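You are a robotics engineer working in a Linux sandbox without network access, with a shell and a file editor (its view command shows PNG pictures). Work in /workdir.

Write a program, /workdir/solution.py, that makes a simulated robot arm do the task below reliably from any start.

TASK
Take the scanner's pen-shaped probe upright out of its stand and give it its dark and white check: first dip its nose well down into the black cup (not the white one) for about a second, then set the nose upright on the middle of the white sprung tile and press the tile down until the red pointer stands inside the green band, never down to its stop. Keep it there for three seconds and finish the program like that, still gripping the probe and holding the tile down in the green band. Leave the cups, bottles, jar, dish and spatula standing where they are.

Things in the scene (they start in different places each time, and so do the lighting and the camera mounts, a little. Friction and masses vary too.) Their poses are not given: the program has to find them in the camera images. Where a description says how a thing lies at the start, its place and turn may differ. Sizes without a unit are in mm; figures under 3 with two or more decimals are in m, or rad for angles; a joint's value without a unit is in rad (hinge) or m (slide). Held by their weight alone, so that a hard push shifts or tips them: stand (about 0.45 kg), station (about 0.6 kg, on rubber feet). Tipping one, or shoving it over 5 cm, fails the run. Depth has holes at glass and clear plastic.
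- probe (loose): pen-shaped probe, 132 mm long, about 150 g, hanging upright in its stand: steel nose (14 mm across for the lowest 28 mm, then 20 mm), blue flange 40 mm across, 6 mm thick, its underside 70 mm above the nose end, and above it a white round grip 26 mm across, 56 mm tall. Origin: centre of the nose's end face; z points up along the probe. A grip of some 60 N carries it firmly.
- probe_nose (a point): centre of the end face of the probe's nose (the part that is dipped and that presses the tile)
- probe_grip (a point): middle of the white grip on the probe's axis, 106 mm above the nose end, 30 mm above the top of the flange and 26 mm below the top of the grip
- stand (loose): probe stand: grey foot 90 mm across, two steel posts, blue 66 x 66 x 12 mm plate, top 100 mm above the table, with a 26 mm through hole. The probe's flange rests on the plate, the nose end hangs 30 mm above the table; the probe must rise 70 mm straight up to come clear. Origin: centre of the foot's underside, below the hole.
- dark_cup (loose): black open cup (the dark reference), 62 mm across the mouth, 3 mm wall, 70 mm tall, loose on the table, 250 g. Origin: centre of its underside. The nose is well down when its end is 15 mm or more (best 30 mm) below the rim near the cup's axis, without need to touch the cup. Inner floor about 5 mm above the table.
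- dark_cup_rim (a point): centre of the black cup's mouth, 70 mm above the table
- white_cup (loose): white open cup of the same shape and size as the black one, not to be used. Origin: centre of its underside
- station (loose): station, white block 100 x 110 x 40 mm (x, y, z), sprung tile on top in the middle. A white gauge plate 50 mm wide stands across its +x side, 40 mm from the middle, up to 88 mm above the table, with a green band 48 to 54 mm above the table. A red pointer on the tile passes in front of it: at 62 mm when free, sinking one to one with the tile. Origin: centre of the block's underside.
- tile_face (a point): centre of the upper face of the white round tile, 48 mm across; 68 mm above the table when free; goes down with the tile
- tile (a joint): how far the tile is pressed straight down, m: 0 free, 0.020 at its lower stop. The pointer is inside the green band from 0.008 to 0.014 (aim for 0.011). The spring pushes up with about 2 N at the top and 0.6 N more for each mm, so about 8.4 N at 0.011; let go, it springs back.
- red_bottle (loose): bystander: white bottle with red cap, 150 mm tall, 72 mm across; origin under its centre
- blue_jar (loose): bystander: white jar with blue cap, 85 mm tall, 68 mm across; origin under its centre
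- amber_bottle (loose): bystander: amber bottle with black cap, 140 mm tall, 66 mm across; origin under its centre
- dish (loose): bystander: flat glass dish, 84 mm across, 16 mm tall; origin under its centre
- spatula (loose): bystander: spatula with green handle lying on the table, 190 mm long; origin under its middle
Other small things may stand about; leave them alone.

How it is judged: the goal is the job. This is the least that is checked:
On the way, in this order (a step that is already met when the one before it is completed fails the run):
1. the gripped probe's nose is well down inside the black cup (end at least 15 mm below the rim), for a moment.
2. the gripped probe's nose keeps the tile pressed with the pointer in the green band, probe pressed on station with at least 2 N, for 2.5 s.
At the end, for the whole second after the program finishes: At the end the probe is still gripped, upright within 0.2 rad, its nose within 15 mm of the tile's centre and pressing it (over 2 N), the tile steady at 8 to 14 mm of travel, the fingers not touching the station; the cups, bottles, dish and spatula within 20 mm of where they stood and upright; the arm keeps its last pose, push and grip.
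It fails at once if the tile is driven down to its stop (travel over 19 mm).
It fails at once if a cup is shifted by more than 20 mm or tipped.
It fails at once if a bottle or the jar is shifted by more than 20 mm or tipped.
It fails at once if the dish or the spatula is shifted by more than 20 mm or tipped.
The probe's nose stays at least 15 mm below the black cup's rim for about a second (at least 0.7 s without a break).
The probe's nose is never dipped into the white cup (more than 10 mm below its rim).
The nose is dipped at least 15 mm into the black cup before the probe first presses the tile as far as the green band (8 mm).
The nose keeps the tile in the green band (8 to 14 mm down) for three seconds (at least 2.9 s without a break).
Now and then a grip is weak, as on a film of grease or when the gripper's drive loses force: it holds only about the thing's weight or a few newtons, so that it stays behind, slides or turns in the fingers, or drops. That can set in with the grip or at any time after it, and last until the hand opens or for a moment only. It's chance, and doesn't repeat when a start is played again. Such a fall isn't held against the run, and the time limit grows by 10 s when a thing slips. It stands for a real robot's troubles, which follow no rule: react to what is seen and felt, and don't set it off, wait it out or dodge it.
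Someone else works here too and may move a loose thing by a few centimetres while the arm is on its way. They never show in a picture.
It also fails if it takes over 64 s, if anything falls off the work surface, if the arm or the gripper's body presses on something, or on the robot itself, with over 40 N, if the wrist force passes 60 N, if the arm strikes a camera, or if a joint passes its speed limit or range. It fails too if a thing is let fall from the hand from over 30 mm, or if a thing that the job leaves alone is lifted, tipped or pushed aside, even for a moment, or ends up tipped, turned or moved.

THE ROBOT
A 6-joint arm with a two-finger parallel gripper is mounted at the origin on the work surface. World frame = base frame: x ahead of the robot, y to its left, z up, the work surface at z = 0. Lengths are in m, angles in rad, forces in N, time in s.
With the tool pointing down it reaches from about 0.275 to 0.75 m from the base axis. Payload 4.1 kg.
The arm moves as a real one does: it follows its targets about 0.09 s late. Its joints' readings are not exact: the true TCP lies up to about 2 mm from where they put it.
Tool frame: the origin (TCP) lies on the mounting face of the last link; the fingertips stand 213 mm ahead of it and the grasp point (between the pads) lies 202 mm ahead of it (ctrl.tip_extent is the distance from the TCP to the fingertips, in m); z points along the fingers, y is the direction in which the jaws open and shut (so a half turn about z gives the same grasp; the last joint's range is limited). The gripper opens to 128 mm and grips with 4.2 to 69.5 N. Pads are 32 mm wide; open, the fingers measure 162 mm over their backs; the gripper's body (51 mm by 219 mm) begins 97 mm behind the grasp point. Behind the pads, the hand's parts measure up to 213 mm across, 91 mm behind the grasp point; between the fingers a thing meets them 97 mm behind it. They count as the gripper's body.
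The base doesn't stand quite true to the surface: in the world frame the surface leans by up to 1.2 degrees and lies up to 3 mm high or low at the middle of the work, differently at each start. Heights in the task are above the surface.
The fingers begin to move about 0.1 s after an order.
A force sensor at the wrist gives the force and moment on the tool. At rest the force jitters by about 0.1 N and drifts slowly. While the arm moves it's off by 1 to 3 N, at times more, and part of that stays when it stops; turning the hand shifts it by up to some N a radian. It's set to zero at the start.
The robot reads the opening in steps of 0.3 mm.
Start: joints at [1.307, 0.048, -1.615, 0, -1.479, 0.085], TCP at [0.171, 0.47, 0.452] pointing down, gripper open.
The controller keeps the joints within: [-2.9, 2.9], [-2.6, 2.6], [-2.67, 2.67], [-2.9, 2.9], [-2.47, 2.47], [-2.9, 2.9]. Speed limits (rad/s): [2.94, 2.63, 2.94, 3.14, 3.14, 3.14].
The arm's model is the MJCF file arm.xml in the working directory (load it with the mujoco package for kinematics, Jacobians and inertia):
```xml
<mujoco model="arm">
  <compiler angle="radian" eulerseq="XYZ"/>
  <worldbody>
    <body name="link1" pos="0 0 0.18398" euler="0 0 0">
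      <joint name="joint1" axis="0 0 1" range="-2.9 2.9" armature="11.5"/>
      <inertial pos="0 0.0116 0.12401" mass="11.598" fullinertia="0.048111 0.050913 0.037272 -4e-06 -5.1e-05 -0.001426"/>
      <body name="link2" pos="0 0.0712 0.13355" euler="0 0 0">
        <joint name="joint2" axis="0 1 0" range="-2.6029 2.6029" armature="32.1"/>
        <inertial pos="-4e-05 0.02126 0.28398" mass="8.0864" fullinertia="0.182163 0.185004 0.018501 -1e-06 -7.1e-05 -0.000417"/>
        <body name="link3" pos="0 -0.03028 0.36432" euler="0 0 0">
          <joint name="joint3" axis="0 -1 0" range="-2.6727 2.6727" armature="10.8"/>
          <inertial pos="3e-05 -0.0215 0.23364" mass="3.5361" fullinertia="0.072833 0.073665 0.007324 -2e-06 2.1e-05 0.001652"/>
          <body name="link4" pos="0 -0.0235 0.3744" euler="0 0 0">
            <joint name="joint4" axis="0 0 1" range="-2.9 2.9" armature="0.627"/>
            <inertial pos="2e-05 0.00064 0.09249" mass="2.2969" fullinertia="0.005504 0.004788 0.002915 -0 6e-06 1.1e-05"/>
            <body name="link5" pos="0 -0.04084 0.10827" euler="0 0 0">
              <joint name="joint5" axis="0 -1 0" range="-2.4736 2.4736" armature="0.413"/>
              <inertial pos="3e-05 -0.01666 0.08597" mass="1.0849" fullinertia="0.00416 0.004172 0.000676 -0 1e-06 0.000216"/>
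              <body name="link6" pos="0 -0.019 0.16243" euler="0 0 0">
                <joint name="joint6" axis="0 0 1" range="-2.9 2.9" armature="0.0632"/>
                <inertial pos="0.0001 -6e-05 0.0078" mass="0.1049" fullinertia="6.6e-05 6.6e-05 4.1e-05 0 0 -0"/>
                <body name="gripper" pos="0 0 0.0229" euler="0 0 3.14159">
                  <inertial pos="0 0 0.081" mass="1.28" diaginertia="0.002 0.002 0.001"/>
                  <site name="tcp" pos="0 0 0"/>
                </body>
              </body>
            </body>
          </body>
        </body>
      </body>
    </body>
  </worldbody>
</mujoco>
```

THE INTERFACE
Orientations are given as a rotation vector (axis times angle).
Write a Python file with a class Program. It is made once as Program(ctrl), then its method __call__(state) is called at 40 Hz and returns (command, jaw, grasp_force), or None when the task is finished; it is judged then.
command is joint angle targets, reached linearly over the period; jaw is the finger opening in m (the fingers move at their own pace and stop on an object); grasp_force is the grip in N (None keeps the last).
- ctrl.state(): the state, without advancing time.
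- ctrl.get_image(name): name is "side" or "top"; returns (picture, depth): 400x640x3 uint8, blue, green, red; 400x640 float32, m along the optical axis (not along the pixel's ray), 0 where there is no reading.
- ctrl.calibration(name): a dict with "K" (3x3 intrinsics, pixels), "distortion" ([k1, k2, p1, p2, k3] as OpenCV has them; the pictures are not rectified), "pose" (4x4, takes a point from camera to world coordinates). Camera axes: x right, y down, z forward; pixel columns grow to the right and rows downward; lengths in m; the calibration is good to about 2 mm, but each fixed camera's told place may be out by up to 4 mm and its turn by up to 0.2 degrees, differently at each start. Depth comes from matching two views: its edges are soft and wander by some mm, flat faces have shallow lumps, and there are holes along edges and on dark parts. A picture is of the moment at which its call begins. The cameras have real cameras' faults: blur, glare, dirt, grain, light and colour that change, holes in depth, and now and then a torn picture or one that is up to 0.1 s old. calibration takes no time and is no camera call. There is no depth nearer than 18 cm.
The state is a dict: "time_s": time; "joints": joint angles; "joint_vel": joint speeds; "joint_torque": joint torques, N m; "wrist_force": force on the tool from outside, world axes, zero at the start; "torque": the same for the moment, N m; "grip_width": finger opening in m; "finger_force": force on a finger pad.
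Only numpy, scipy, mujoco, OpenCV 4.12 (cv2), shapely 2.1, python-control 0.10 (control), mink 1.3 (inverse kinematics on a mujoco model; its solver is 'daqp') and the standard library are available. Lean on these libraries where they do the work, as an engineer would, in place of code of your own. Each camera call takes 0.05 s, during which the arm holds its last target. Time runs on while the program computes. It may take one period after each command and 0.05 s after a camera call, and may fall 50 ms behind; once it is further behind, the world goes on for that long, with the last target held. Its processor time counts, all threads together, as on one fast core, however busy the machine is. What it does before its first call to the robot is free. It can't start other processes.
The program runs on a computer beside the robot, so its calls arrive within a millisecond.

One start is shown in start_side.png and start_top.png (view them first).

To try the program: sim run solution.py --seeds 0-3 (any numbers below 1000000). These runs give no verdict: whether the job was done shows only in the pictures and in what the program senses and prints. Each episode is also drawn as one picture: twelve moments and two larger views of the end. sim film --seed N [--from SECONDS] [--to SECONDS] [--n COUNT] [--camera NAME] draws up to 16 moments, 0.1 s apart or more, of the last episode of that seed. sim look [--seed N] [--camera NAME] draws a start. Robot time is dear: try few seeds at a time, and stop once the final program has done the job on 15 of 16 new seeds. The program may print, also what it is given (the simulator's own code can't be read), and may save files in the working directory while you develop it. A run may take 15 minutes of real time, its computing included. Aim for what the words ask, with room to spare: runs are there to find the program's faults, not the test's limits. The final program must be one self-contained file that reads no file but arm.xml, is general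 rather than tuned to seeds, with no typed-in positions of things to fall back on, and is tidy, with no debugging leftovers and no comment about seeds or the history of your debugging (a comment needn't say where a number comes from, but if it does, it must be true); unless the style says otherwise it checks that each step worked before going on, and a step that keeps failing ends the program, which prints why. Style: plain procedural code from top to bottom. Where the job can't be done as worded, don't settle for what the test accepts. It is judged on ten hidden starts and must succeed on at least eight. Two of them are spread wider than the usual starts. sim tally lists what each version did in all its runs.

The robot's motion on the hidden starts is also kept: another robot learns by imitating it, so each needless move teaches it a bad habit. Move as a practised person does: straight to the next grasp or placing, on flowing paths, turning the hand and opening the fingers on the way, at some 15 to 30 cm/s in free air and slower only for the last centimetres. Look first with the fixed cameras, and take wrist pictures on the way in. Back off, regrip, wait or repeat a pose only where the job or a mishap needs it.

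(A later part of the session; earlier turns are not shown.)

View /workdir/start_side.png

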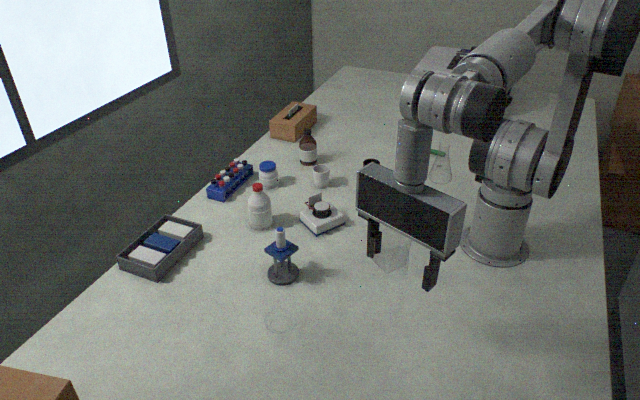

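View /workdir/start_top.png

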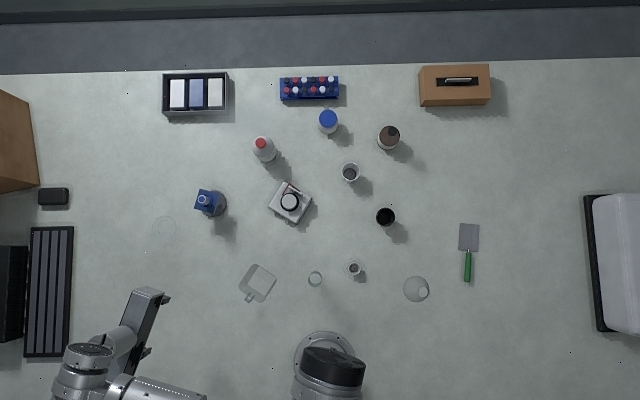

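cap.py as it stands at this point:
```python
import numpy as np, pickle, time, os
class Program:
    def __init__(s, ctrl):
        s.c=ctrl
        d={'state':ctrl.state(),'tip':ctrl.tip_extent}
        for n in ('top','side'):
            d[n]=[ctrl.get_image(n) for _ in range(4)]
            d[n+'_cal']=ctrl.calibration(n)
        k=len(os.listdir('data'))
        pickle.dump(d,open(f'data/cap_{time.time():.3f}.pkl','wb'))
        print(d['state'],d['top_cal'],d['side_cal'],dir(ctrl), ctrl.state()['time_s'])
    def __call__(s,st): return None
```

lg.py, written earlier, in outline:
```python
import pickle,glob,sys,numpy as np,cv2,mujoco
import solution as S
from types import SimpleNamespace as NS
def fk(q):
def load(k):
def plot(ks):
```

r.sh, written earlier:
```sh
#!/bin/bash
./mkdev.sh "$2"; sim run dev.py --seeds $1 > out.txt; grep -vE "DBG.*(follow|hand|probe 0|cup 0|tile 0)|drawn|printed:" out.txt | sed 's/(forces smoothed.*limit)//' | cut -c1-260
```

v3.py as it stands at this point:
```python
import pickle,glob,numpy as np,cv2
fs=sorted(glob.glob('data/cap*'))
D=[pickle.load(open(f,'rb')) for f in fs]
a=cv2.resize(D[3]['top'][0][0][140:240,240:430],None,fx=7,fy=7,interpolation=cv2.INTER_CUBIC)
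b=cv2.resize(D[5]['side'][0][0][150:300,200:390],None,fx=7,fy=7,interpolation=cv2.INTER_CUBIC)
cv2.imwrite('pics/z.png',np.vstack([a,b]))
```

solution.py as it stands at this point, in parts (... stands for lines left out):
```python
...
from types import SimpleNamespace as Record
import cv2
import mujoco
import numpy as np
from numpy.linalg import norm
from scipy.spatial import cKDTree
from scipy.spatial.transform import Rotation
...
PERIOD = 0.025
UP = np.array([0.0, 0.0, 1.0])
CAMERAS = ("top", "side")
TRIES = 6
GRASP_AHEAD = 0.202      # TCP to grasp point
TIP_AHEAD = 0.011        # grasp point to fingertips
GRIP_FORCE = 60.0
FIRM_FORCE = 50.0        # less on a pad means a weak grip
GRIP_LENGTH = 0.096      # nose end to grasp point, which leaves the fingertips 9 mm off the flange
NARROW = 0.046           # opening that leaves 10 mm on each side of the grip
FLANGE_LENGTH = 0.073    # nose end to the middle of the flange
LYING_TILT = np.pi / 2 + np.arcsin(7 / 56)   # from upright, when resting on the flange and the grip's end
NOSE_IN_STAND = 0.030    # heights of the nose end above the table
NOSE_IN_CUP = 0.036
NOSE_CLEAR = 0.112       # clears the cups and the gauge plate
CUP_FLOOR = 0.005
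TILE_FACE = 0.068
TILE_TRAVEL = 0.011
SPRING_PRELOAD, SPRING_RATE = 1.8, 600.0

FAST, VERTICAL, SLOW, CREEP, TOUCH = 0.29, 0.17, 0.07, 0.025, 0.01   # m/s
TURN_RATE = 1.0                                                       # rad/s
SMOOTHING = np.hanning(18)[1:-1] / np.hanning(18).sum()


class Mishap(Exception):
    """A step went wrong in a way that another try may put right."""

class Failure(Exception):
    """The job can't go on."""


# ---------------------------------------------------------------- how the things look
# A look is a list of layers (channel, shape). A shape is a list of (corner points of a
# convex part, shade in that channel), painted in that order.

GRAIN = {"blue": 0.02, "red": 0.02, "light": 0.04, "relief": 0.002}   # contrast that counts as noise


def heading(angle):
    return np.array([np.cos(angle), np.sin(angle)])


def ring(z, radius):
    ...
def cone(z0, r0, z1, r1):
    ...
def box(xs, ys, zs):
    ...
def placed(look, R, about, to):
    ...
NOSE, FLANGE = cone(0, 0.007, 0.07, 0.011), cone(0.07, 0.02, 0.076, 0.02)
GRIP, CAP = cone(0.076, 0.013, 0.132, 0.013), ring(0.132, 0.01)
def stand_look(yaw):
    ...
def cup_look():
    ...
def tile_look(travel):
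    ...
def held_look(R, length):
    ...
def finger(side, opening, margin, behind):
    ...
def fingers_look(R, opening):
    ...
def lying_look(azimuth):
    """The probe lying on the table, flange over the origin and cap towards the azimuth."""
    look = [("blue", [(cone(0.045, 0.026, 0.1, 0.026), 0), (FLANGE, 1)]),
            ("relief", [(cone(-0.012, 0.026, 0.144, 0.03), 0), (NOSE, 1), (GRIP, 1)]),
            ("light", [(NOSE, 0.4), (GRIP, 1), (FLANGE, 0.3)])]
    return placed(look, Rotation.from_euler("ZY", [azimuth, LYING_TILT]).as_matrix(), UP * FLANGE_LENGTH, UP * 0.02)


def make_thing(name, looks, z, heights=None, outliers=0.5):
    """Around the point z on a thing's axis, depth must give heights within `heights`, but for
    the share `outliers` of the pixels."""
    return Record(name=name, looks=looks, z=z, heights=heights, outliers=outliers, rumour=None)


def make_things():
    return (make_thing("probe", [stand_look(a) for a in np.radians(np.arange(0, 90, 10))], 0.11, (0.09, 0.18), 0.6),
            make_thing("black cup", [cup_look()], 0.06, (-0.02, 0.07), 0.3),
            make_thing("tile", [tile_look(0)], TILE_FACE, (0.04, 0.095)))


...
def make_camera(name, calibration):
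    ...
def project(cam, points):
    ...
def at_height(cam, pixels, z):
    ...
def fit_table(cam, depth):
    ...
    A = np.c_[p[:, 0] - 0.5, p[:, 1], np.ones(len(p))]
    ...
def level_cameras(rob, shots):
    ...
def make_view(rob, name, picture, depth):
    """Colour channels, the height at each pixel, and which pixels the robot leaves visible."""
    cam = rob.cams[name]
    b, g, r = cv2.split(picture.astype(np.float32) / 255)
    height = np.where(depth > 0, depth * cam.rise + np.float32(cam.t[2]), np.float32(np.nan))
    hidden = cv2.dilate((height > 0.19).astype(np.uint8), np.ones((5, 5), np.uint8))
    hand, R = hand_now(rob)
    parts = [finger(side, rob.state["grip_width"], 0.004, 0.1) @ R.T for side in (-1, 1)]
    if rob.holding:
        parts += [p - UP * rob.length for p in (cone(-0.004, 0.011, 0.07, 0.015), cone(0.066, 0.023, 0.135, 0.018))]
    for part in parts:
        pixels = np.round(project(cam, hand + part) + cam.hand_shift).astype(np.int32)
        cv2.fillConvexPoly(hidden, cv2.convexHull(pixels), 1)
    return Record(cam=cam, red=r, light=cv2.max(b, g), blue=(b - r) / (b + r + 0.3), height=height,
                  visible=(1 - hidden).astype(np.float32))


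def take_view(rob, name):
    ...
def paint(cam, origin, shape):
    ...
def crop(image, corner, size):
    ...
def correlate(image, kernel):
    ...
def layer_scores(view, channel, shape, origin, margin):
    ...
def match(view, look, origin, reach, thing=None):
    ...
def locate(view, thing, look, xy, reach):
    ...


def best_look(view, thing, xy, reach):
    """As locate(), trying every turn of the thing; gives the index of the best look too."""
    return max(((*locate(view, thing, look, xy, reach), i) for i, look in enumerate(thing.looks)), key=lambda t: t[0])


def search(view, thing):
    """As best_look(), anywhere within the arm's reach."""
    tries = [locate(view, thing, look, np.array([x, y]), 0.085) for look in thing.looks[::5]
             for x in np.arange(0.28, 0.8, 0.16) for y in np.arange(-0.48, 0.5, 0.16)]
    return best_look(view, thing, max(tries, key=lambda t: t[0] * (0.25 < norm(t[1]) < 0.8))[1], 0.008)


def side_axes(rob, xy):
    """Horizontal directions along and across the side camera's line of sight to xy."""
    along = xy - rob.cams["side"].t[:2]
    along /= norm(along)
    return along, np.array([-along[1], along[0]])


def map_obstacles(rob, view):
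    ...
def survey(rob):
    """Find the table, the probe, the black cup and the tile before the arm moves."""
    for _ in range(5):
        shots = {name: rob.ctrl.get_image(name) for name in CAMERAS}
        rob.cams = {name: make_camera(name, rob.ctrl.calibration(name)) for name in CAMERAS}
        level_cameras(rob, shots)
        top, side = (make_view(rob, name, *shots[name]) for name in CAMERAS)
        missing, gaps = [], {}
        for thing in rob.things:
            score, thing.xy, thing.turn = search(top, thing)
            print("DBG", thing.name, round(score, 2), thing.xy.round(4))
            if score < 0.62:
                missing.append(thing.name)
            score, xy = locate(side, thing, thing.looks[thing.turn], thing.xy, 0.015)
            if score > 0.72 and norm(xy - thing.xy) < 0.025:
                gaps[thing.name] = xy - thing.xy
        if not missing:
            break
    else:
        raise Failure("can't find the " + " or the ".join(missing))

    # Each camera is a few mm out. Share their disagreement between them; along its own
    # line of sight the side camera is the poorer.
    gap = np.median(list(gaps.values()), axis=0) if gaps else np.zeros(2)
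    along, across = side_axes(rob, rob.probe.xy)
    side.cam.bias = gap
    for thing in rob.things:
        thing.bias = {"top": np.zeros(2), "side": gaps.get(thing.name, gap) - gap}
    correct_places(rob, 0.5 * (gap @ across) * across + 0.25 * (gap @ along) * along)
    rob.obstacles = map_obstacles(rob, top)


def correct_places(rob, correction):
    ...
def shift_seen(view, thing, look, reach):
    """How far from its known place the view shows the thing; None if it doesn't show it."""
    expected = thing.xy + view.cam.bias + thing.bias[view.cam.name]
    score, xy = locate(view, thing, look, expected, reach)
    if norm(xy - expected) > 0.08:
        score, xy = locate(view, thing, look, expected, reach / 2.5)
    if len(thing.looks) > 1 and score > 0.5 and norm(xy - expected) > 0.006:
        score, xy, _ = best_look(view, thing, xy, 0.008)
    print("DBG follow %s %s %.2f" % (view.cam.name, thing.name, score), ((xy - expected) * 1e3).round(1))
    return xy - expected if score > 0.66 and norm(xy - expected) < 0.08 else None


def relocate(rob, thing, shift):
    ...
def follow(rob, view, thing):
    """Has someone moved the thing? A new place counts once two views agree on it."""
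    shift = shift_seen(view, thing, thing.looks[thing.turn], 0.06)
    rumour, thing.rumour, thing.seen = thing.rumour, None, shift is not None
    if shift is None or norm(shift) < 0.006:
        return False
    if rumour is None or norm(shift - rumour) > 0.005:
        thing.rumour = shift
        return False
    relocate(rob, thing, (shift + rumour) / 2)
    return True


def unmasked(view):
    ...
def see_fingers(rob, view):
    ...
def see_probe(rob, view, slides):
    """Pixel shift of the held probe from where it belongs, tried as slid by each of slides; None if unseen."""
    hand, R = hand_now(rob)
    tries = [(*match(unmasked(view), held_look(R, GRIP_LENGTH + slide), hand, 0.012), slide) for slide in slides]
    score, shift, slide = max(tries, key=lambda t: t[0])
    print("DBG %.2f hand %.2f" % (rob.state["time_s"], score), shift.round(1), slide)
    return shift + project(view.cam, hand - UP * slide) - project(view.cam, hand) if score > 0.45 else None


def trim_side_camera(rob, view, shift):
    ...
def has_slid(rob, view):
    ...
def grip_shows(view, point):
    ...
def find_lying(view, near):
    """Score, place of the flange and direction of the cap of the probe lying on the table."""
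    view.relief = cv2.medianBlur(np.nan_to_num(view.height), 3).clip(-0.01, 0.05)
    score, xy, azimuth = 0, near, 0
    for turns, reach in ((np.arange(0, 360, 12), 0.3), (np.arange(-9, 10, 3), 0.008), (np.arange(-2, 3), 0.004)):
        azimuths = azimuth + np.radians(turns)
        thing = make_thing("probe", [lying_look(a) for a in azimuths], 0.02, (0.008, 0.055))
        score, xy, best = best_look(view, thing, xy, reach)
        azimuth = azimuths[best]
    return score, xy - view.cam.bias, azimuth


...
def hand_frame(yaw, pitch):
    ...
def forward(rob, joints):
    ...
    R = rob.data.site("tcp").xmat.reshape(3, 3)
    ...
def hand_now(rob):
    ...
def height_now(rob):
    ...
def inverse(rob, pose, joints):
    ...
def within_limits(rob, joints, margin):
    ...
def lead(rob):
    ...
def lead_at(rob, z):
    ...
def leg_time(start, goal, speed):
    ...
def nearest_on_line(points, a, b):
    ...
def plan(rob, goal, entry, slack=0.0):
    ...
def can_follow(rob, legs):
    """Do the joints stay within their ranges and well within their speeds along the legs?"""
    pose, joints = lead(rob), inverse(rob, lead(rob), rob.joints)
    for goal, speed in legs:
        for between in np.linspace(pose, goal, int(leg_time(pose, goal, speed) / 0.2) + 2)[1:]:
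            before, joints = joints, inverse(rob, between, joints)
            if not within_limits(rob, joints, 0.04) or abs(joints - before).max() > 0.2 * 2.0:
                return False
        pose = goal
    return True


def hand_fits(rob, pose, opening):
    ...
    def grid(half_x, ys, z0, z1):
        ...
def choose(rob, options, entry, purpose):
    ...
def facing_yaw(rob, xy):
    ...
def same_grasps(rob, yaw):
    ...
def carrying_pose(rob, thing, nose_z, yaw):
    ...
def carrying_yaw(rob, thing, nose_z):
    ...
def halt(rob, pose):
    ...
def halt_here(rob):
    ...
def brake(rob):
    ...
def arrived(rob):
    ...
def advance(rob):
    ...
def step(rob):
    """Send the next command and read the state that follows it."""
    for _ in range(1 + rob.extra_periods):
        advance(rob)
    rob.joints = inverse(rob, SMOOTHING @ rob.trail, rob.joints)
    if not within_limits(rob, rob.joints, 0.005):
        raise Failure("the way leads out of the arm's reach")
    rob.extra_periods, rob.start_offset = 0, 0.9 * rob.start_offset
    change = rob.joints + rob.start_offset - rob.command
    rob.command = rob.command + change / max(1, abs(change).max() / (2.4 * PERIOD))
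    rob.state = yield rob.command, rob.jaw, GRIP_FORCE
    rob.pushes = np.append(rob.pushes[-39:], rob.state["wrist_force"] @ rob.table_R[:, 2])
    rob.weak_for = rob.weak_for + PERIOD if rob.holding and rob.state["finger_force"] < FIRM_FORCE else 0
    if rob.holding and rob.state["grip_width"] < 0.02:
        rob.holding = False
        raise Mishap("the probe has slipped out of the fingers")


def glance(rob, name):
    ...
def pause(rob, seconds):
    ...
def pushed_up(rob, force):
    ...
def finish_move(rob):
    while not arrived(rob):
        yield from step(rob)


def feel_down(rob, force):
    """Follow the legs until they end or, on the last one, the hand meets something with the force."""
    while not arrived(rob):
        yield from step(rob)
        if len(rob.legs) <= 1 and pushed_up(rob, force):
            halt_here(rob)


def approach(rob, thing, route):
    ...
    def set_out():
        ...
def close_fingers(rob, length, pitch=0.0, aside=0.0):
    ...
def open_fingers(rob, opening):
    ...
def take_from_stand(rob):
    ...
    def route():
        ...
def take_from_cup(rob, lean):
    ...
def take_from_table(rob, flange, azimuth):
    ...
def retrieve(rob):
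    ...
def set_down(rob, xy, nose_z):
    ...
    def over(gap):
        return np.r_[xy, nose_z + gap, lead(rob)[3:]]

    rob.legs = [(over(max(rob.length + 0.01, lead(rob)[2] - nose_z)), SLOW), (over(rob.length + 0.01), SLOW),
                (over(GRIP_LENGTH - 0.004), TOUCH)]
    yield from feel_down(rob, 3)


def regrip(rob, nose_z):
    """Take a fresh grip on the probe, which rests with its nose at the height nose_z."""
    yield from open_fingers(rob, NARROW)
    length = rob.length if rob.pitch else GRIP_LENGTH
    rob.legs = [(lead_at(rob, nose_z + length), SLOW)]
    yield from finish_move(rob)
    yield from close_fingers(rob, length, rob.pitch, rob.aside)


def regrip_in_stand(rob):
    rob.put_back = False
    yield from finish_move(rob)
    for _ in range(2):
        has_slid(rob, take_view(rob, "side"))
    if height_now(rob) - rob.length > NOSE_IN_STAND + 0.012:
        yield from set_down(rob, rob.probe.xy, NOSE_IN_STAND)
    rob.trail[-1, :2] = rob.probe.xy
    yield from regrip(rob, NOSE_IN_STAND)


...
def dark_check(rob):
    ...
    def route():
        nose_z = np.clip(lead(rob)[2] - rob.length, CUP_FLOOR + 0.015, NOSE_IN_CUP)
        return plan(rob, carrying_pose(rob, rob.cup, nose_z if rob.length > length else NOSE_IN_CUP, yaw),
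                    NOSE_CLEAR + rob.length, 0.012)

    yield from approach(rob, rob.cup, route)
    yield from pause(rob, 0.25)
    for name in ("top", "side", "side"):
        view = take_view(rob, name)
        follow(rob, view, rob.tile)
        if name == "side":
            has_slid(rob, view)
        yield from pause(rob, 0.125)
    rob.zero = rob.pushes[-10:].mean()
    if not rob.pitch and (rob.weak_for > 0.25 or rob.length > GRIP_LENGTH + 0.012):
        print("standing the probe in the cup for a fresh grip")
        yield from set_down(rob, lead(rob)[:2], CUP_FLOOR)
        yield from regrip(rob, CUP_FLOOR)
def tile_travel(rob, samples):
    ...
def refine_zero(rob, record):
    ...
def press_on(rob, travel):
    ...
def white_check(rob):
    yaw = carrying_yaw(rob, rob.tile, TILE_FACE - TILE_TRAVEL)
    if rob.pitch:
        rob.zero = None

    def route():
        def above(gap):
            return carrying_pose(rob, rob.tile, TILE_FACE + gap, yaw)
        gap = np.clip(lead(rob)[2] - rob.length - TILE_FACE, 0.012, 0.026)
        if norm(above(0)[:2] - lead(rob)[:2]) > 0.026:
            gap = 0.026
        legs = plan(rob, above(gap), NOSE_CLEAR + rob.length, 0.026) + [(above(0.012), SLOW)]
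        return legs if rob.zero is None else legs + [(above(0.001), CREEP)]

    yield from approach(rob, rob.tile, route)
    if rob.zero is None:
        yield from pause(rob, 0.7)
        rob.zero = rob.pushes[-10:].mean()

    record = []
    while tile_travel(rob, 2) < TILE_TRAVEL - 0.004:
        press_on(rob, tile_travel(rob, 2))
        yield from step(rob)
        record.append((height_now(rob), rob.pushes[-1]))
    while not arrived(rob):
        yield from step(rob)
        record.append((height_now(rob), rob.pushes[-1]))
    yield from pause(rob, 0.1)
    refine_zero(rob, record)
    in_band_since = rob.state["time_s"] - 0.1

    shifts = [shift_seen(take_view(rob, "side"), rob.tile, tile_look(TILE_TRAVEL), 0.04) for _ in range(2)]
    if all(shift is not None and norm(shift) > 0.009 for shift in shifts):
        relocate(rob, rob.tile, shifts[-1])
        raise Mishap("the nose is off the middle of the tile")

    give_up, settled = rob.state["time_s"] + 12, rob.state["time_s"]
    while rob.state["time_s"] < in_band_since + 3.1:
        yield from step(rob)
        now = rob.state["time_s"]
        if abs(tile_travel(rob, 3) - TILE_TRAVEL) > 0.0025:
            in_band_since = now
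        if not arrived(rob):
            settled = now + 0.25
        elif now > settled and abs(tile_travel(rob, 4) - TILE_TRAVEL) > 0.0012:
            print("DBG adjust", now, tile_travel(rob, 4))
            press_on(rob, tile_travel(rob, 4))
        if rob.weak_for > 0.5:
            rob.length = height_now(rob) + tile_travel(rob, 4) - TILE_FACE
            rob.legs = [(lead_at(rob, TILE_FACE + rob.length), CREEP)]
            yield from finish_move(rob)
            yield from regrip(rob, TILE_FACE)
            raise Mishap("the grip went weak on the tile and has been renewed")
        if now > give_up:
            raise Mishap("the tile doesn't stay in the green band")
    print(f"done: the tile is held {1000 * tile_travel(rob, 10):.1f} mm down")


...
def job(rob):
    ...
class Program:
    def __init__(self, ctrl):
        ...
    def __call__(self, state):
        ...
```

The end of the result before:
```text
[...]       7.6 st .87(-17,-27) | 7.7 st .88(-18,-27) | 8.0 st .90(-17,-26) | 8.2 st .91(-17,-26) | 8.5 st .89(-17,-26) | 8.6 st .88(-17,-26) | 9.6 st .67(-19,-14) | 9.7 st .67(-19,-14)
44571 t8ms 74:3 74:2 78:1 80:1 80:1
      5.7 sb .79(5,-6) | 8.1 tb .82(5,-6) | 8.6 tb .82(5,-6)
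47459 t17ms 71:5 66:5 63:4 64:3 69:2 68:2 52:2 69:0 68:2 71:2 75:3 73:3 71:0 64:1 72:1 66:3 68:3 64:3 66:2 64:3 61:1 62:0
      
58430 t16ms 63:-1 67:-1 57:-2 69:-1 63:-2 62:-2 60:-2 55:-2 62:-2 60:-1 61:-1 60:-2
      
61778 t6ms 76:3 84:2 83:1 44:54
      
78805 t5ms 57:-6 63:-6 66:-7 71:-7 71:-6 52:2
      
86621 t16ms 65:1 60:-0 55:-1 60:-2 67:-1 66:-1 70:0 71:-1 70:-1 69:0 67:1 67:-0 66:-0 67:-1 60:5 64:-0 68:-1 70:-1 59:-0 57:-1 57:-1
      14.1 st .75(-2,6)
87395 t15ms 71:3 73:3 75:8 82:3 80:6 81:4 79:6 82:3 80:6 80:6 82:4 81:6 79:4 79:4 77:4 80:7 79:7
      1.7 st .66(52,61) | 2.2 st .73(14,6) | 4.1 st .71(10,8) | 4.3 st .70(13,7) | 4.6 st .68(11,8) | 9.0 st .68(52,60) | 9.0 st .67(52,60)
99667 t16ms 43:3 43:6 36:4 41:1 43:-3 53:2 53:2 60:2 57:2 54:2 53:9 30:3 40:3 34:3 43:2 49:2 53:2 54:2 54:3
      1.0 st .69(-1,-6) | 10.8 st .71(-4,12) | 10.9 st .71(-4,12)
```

```bash
cd /workdir; python - <<'E'
s=open('solution.py').read()
def R(a,b):
    global s
    assert s.count(a)==1,(a,s.count(a)); s=s.replace(a,b)
R("if score > 0.45 else None","if score > 0.36 else None")
R('''    """How far from its known place the view shows the thing; None if it doesn't show it."""''','''    """Score, and shift from its known place, of the thing in the view."""''')
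R('''    return xy - expected if score > 0.66 and norm(xy - expected) < 0.08 else None''','''    return score * (norm(xy - expected) < 0.08), xy - expected''')
R('''    """Has someone moved the thing? A new place counts once two views agree on it."""
    shift = shift_seen(view, thing, thing.looks[thing.turn], 0.06)
    rumour, thing.rumour, thing.seen = thing.rumour, None, shift is not None
    if shift is None or norm(shift) < 0.006:
        return False
''','''    """Has someone moved the thing? A new place counts once two views agree on it, each about
    as clear as the views of it were before."""
    score, shift = shift_seen(view, thing, thing.looks[thing.turn], 0.06)
    usual = thing.usual_score[view.cam.name]
    rumour, thing.rumour, thing.seen = thing.rumour, None, score > max(0.62, usual - 0.1)
    if score > 0.62:
        thing.usual_score[view.cam.name] = max(score, usual - 0.015)
    if not thing.seen or norm(shift) < 0.006:
        return False
''')
R("outliers=outliers, rumour=None)","outliers=outliers, rumour=None,\n                  usual_score={\"top\": 0.78, \"side\": 0.85})")
R('''    shifts = [shift_seen(take_view(rob, "side"), rob.tile, tile_look(TILE_TRAVEL), 0.04) for _ in range(2)]
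    if all(shift is not None and norm(shift) > 0.009 for shift in shifts):
        relocate(rob, rob.tile, shifts[-1])
''','''    sights = [shift_seen(take_view(rob, "side"), rob.tile, tile_look(TILE_TRAVEL), 0.03) for _ in range(2)]
    if all(score > 0.72 and norm(shift) > 0.009 for score, shift in sights):
        relocate(rob, rob.tile, sights[-1][1])
''')
R('''    while not arrived(rob):
        yield from step(rob)
        record''','''    if not any(z > height_now(rob) + 0.003 and force > rob.zero + SPRING_PRELOAD for z, force in record):
        halt_here(rob)
        raise Mishap("the nose has met something harder than the tile's spring")
    while not arrived(rob):
        yield from step(rob)
        record''')
R('''def regrip(rob, nose_z):
    """Take a fresh grip on the probe, which rests with its nose at the height nose_z."""''','''def regrip(rob, xy, nose_z):
    """Take a fresh grip, with the hand over xy, on the probe resting with its nose at the height nose_z."""''')
R("[(lead_at(rob, nose_z + length), SLOW)]","[(np.r_[xy, nose_z + length, lead(rob)[3:]], SLOW)]")
R('''    rob.trail[-1, :2] = rob.probe.xy
    yield from regrip(rob, NOSE''','''    yield from regrip(rob, rob.probe.xy, NOSE''')
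R("regrip(rob, CUP_FLOOR)","regrip(rob, lead(rob)[:2], CUP_FLOOR)")
R("regrip(rob, TILE_FACE)","regrip(rob, lead(rob)[:2], TILE_FACE)")
open('solution.py','w').write(s)
E
echo "== slides in lift"; ./r.sh 6,7 loose,0.28,0.32,5; echo "== slides in carry";./r.sh 10 loose,1.2,1.4,5; echo "== loose in press"; ./r.sh 10 loose,6.0,6.1,6; echo "== weak in press"; ./r.sh 14 weak,5.5,5.6,9999;  echo "== drop in cup";./r.sh 7 open,4.45,4.5,12
```

```text
== slides in lift
seed 6: ran (17.58 s, 0.26 s of it while the program computed)
  peaks : {'wrist_N': 6.84, 'joint_speed': 0.39}
    INJECT loose 4.54
    at 5.0 s: the probe has slipped out of the fingers
    DBG refine 10.1 9.9
    done: the tile is held 10.1 mm down
    LOG data/log_09326 end 16.28
seed 7: ran (18.21 s, 0.26 s of it while the program computed)
  peaks : {'wrist_N': 6.82, 'joint_speed': 0.41}
    INJECT loose 4.05
    at 4.5 s: the probe has slipped out of the fingers
    DBG refine 11.1 10.3
    done: the tile is held 10.7 mm down
    LOG data/log_26239 end 16.91
2 run
== slides in carry
seed 10: ran (15.82 s, 0.27 s of it while the program computed)
  peaks : {'wrist_N': 11.66, 'joint_speed': 0.43}
    INJECT loose 4.75
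    the probe has slid 22 mm in the fingers
    standing the probe in the cup for a fresh grip
    DBG refine 11.2 11.6
    done: the tile is held 11.5 mm down
    LOG data/log_87395 end 14.52
1 run
== loose in press
seed 10: ran (15.16 s, 0.28 s of it while the program computed)
  peaks : {'wrist_N': 6.91, 'joint_speed': 0.43}
    INJECT loose 9.5
    DBG refine 10.1 9.9
    DBG adjust 9.6583 0.009033586661909914
    DBG adjust 10.3583 0.004732866926046931
    done: the tile is held 11.3 mm down
    LOG data/log_87395 end 13.86
1 run
== weak in press
seed 14: ran (18.76 s, 0.26 s of it while the program computed)
  peaks : {'wrist_N': 7.25, 'joint_speed': 0.44}
    INJECT weak 8.94
    DBG refine 9.7 10.9
    at 11.3 s: the grip went weak on the tile and has been renewed
    DBG refine 10.8 11.0
    done: the tile is held 10.9 mm down
    LOG data/log_58430 end 17.46
1 run
== drop in cup
seed 7: ran (26.42 s, 0.99 s of it while the program computed)
  peaks : {'wrist_N': 7.4, 'joint_speed': 0.46}
    INJECT open 8.24
    the probe has slid 30 mm in the fingers
    at 8.9 s: the probe has slipped out of the fingers
    DBG cap 0.0 [0. 0.]
    DBG lying 0.769856870174408 [ 0.50064602 -0.19369235] 4.6774823953448035
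    DBG cap 0.0 [0. 0.]
    DBG lying 0.7358371615409851 [ 0.50035351 -0.19348289] 4.66002910282486
    DBG refine 11.5 11.7
    done: the tile is held 11.5 mm down
    LOG data/log_26239 end 25.12
1 run
```

```bash
cd /workdir; sed -i 's/range(4)/range(1)/; /print(d/d' cap.py; sim run cap.py --seeds 100-139 | grep -c ran
cat > t11.py <<'E'
from lg import *
from solution import *
import solution
solution.print=lambda *a:None
np.set_printoptions(precision=2,suppress=True,linewidth=200)
XY=[];ims=[]
for k,f in enumerate(sorted(glob.glob('data/cap*'))):
    d=pickle.load(open(f,'rb'))
    ctrl=Record(get_image=lambda n:d[n][0],calibration=lambda n:d[n+'_cal'])
    p,c,t=th=make_things()
    rob=Record(ctrl=ctrl,model=m,data=mujoco.MjData(m),state=d['state'],things=th,probe=p,cup=c,tile=t,holding=False)
    try: survey(rob)
    except Failure as e: print(k,e);ims.append(d['top'][0][0][60:340,120:520]);continue
    top=make_view(rob,'top',*d['top'][0]);side=make_view(rob,'side',*d['side'][0]);o=[];bad=False
    for thing in th:
        tries=[locate(top,thing,look,np.array([x,y]),.045) for look in thing.looks[::5] for x in np.arange(.24,.84,.08) for y in np.arange(-.52,.54,.08)]
        s=best_look(top,thing,thing.xy+top.cam.bias,.008)[0];s2=max([q for q in tries if norm(q[1]-thing.xy)>.03],key=lambda q:q[0])
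        ss,sh=shift_seen(side,thing,thing.looks[thing.turn],.06)
        o.append('%.2f/%.2f s%.2f%s'%(s,s2[0],ss,'!' if norm(sh)>.006 and ss>.6 else ' '));bad|=s<.74 or s-s2[0]<.15
    XY.append([x.xy for x in th]);print(k,' | '.join(o),'<<<' if bad else '')
    if bad: ims.append(d['top'][0][0][60:340,120:520])
XY=np.array(XY);print(XY.min(0),XY.max(0),norm(XY,axis=2).min(),norm(XY,axis=2).max())
while len(ims)%3: ims.append(np.zeros((280,400,3),np.uint8))
if ims:cv2.imwrite('pics/z.png',cv2.resize(np.vstack([np.hstack(ims[i:i+3]) for i in range(0,len(ims),3)]),None,fx=1.5,fy=1.5))
E
python t11.py
```

View /workdir/pics/z.png

```text
40
0 0.90/0.24 s0.89  | 0.72/0.48 s0.87  | 0.81/0.34 s0.00  <<<
1 0.87/0.21 s0.90  | 0.89/0.54 s0.82  | 0.83/0.40 s0.90  
2 0.86/0.16 s0.90  | 0.85/0.57 s0.85  | 0.81/0.47 s0.88  
3 0.91/0.24 s0.87  | 0.89/0.56 s0.87  | 0.81/0.51 s0.88  
4 0.89/0.24 s0.85  | 0.86/0.60 s0.82  | 0.80/0.46 s0.87  
5 0.89/0.20 s0.88  | 0.83/0.53 s0.82  | 0.78/0.32 s0.92  
6 0.85/0.19 s0.84  | 0.88/0.57 s0.88  | 0.81/0.39 s0.89  
7 0.89/0.23 s0.81  | 0.85/0.57 s0.76  | 0.81/0.54 s0.91  
8 0.88/0.55 s0.81  | 0.89/0.58 s0.81  | 0.83/0.52 s0.88  
9 0.88/0.23 s0.91  | 0.83/0.54 s0.90  | 0.83/0.33 s0.91  
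10 0.87/0.22 s0.81  | 0.89/0.59 s0.86  | 0.67/0.59 s0.00  <<<
11 0.78/0.27 s0.88  | 0.87/0.54 s0.86  | 0.83/0.32 s0.00  
12 0.89/0.54 s0.78  | 0.83/0.65 s0.86  | 0.83/0.44 s0.89  
13 0.91/0.24 s0.90  | 0.89/0.58 s0.83  | 0.83/0.40 s0.79  
14 0.86/0.20 s0.76  | 0.85/0.58 s0.84  | 0.84/0.52 s0.86  
15 0.90/0.22 s0.91  | 0.76/0.61 s0.80  | 0.75/0.50 s0.88  
16 0.88/0.55 s0.77  | 0.88/0.58 s0.78  | 0.78/0.44 s0.00  
17 0.89/0.24 s0.87  | 0.89/0.57 s0.86  | 0.82/0.43 s0.92  
18 0.88/0.24 s0.85  | 0.87/0.53 s0.71  | 0.84/0.42 s0.88  
19 0.89/0.54 s0.88  | 0.91/0.51 s0.84  | 0.80/0.53 s0.87  
20 0.89/0.21 s0.84  | 0.88/0.57 s0.81  | 0.85/0.37 s0.90  
21 0.88/0.24 s0.89  | 0.88/0.55 s0.00  | 0.84/0.36 s0.93  
22 0.89/0.23 s0.89  | 0.84/0.52 s0.83  | 0.83/0.51 s0.86  
23 0.88/0.18 s0.75  | 0.86/0.61 s0.88  | 0.79/0.57 s0.89  
24 0.87/0.25 s0.75  | 0.85/0.59 s0.87  | 0.83/0.44 s0.88  
25 0.88/0.24 s0.86  | 0.88/0.65 s0.00  | 0.79/0.38 s0.87  
26 0.83/0.56 s0.87  | 0.86/0.58 s0.85  | 0.81/0.56 s0.88  
27 0.80/0.28 s0.87! | 0.85/0.57 s0.87  | 0.84/0.47 s0.89  
28 0.89/0.56 s0.86  | 0.89/0.57 s0.00  | 0.83/0.48 s0.90  
29 0.89/0.55 s0.89  | 0.87/0.52 s0.84  | 0.77/0.49 s0.00  
30 0.88/0.22 s0.89  | 0.87/0.55 s0.86  | 0.78/0.46 s0.00  
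31 0.77/0.52 s0.87  | 0.80/0.53 s0.70  | 0.71/0.46 s0.83  <<<
32 0.86/0.21 s0.90  | 0.87/0.59 s0.88  | 0.81/0.38 s0.00  
33 0.90/0.24 s0.00  | 0.81/0.58 s0.83  | 0.74/0.48 s0.88  
34 0.88/0.56 s0.91  | 0.85/0.63 s0.89  | 0.81/0.54 s0.91  
35 0.91/0.21 s0.75  | 0.90/0.54 s0.84  | 0.83/0.42 s0.90  
36 0.88/0.22 s0.87  | 0.82/0.54 s0.84  | 0.84/0.31 s0.89  
37 0.90/0.23 s0.86  | 0.85/0.57 s0.82  | 0.76/0.45 s0.88  
38 0.87/0.22 s0.86  | 0.77/0.61 s0.85  | 0.73/0.39 s0.92  <<<
39 0.89/0.23 s0.87  | 0.70/0.57 s0.86  | 0.81/0.48 s0.91  <<<
40 0.91/0.17 s0.86  | 0.84/0.55 s0.88  | 0.85/0.35 s0.90  
41 0.86/0.20 s0.82  | 0.85/0.62 s0.86  | 0.77/0.53 s0.00  
42 0.81/0.53 s0.86  | 0.87/0.56 s0.77  | 0.76/0.41 s0.91  
43 0.83/0.23 s0.91  | 0.79/0.55 s0.55  | 0.79/0.53 s0.92  
44 0.91/0.58 s0.85  | 0.90/0.57 s0.86  | 0.80/0.57 s0.90  
45 0.89/0.25 s0.00  | 0.86/0.64 s0.85  | 0.80/0.62 s0.90  
46 0.78/0.53 s0.87  | 0.83/0.55 s0.73  | 0.78/0.61 s0.86  
47 0.91/0.24 s0.89  | 0.86/0.63 s0.85  | 0.83/0.36 s0.91  
48 0.89/0.24 s0.89  | 0.87/0.56 s0.86  | 0.84/0.42 s0.91  
49 0.83/0.52 s0.91  | 0.88/0.63 s0.89  | 0.83/0.56 s0.92  
50 0.90/0.54 s0.83  | 0.80/0.57 s0.86  | 0.83/0.49 s0.00  
51 0.86/0.53 s0.68  | 0.85/0.54 s0.86  | 0.77/0.39 s0.88  
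52 0.90/0.23 s0.87  | 0.84/0.46 s0.82  | 0.82/0.43 s0.88  
53 0.90/0.23 s0.00  | 0.87/0.66 s0.81  | 0.76/0.52 s0.91  
54 0.90/0.23 s0.88  | 0.87/0.57 s0.86  | 0.81/0.50 s0.00  
55 0.88/0.24 s0.85  | 0.89/0.60 s0.88  | 0.79/0.56 s0.88  
[[ 0.38 -0.33]
 [ 0.33 -0.39]
 [ 0.33 -0.41]] [[0.7  0.39]
 [0.69 0.41]
 [0.67 0.4 ]] 0.43015664777378093 0.7101087870375309
```

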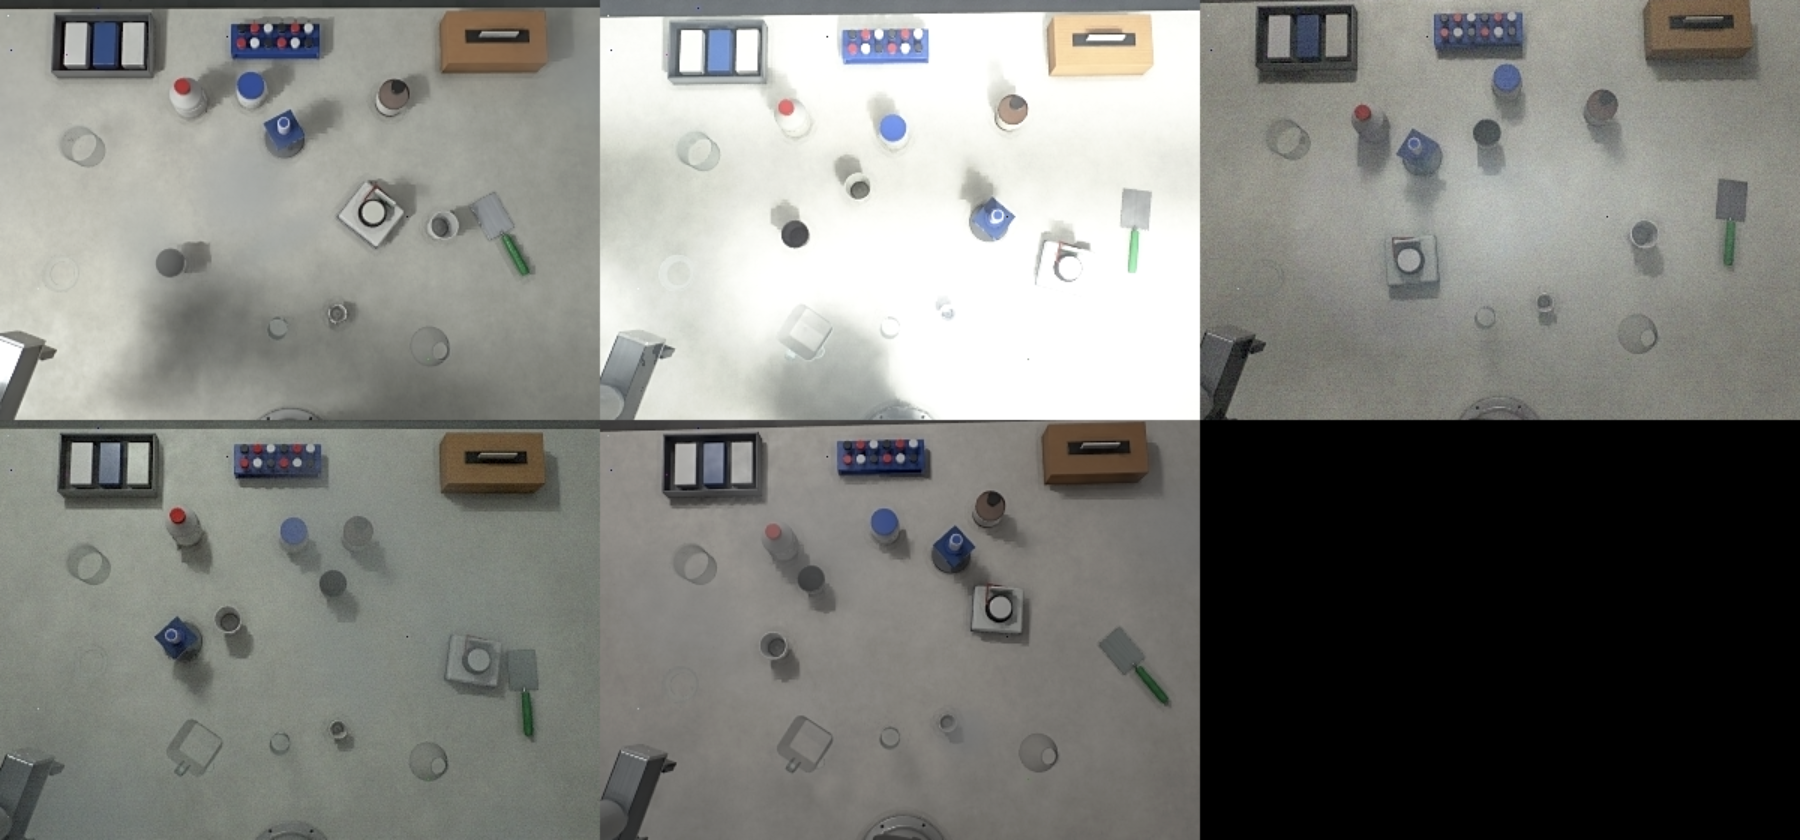

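```bash
cd /workdir; python - <<'E'
s=open('solution.py').read()
def R(a,b):
    global s
    assert s.count(a)==1,(a,s.count(a)); s=s.replace(a,b)
R('"light": 0.04,','"light": 0.025,')
a=s.index("def search("); b=s.index("def side_axes")
s=s[:a]+'''def search(top, side, thing):
    """Score, place and best look of the thing, anywhere within the arm's reach. Glare can wash
    out the top view, so the side view and the thing's outline in depth weigh in too."""
    tries = [locate(top, thing, look, np.array([x, y]), 0.085) for look in thing.looks[::5]
             for x in np.arange(0.28, 0.8, 0.16) for y in np.arange(-0.48, 0.5, 0.16)]
    found = []
    for _, xy in sorted(tries, key=lambda t: -t[0]):
        if len(found) < 3 and 0.25 < norm(xy) < 0.82 and all(norm(xy - f[1]) > 0.02 for f in found):
            score, xy, turn = best_look(top, thing, xy, 0.008)
            from_side = locate(side, thing, thing.looks[turn], xy, 0.015)[0]
            if from_side:
                score += 0.4 * (from_side - 0.7)
            if thing.relief:
                score += 0.4 * (match(top, [("relief", thing.relief)], np.append(xy, 0), 0.002)[0] - 0.7)
            found.append((score, xy, turn))
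    print("DBG cands", [round(f[0], 2) for f in found])
    return max(found, key=lambda f: f[0])


'''+s[b:]
R("search(top, thing)","search(top, side, thing)")
R("heights=None, outliers=0.5):","heights=None, outliers=0.5, relief=None):")
R('''outliers=outliers, rumour=None,
                  usual_score''','''outliers=outliers, relief=relief,
                  rumour=None, usual_score''')
R('''TILE_FACE, (0.04, 0.095)))''','''TILE_FACE, (0.04, 0.095),
                       relief=[(ring(0, 0.075), 0), (ring(0.04, 0.056), 0.6), (ring(TILE_FACE, 0.028), 1)]))''')
R('''    view.relief = cv2.medianBlur(np.nan_to_num(view.height), 3).clip(-0.01, 0.05)
''','')
R('''height=height,
                  visible=''','''height=height,
                  relief=cv2.medianBlur(np.nan_to_num(height), 3).clip(-0.01, 0.07), visible=''')
R("if score < 0.62:\n                missing","if score < 0.6:\n                missing")
R('''    pose, joints = lead(rob), inverse(rob, lead(rob), rob.joints)
''','''    pose, joints = lead(rob), inverse(rob, lead(rob), rob.joints)
    top_speed = 2.0 if pose[4] or legs[-1][0][4] else 4.0   # upright, it peaks only where the hand slows anyway
''')
R("> 0.2 * 2.0:","> 0.2 * top_speed:")
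R('''and well within their speeds along the legs?''','''and keep up along the legs?''')
R("(2.4 * PERIOD)","(JOINT_SPEED * PERIOD)")
R('''TURN_RATE = 1.0                                                       # rad/s''','''TURN_RATE, JOINT_SPEED = 1.0, 2.2                                    # rad/s''')
open('solution.py','w').write(s)
E
cat > t12.py <<'E'
from lg import *
from solution import *
import solution,time
P=[];solution.print=lambda *a:P.append(a[1]) if 'cands' in a[0] else None
for k,f in enumerate(sorted(glob.glob('data/cap*'))):
    d=pickle.load(open(f,'rb'))
    ctrl=Record(get_image=lambda n:d[n][0],calibration=lambda n:d[n+'_cal'])
    p,c,t=th=make_things()
    rob=Record(ctrl=ctrl,model=m,data=mujoco.MjData(m),state=d['state'],things=th,probe=p,cup=c,tile=t,holding=False)
    t0=time.time();survey(rob);T=time.time()-t0
A=np.sort(np.array(P),axis=1).reshape(-1,3,3);print(A.shape,T,'min best',A[:,:,2].min(0),'max 2nd',A[:,:,1].max(0),'min margin',(A[:,:,2]-A[:,:,1]).min(0), 'first is best',np.mean(np.argmax(P,1)==0))
# reach over a wide spread
rng=np.random.default_rng(0);fails=0;mx=0;tt=[]
for i in range(300):
    for x in th: x.xy=rng.uniform(.3,.76)*heading(rng.uniform(-1.15,1.15))
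    rob.obstacles=np.array([[*p.xy,.1],[*t.xy,.088]]);rob.holding=False
    pt,R=hand_now(rob);halt(rob,np.r_[pt,np.arctan2(R[1,1],R[0,1]),0]);rob.joints=d['state']['joints']
    def run(legs):
        global mx
        rob.legs=legs
        while not arrived(rob):
            advance(rob);q=inverse(rob,SMOOTHING@rob.trail,rob.joints);assert within_limits(rob,q,.005);mx=max(mx,abs(q-rob.joints).max()/.025);rob.joints=q
    try:
        g=choose(rob,[(np.r_[p.xy,.126,y+u,0],NARROW) for y,_ in same_grasps(rob,facing_yaw(rob,p.xy)) for u in (0,-.3,.3,-.6,.6)],.2,'pick')[0];run(plan(rob,g,.2))
        rob.holding,rob.length,rob.pitch,rob.aside=True,.096,0.,0.
        for x,z in((c,.036),(t,.057)):
            t0=time.time();y=carrying_yaw(rob,x,z);tt.append(time.time()-t0)
            if abs(y-facing_yaw(rob,x.xy))>.01:print('yaw off',x.xy.round(2),round(y-facing_yaw(rob,x.xy),2))
            run(plan(rob,carrying_pose(rob,x,z,y),.208))
    except (Failure,AssertionError) as e: print('fail',repr(e),[x.xy.round(2) for x in th])
print(mx,max(tt),np.median(tt))
E
python t12.py
```

```text
(56, 3, 3) 0.29883670806884766 min best [0.84 0.76 0.74] max 2nd [0.92 0.67 0.64] min margin [0.01 0.23 0.24] first is best 1.0
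1.5659688743522349 0.0061798095703125 0.003036975860595703
```

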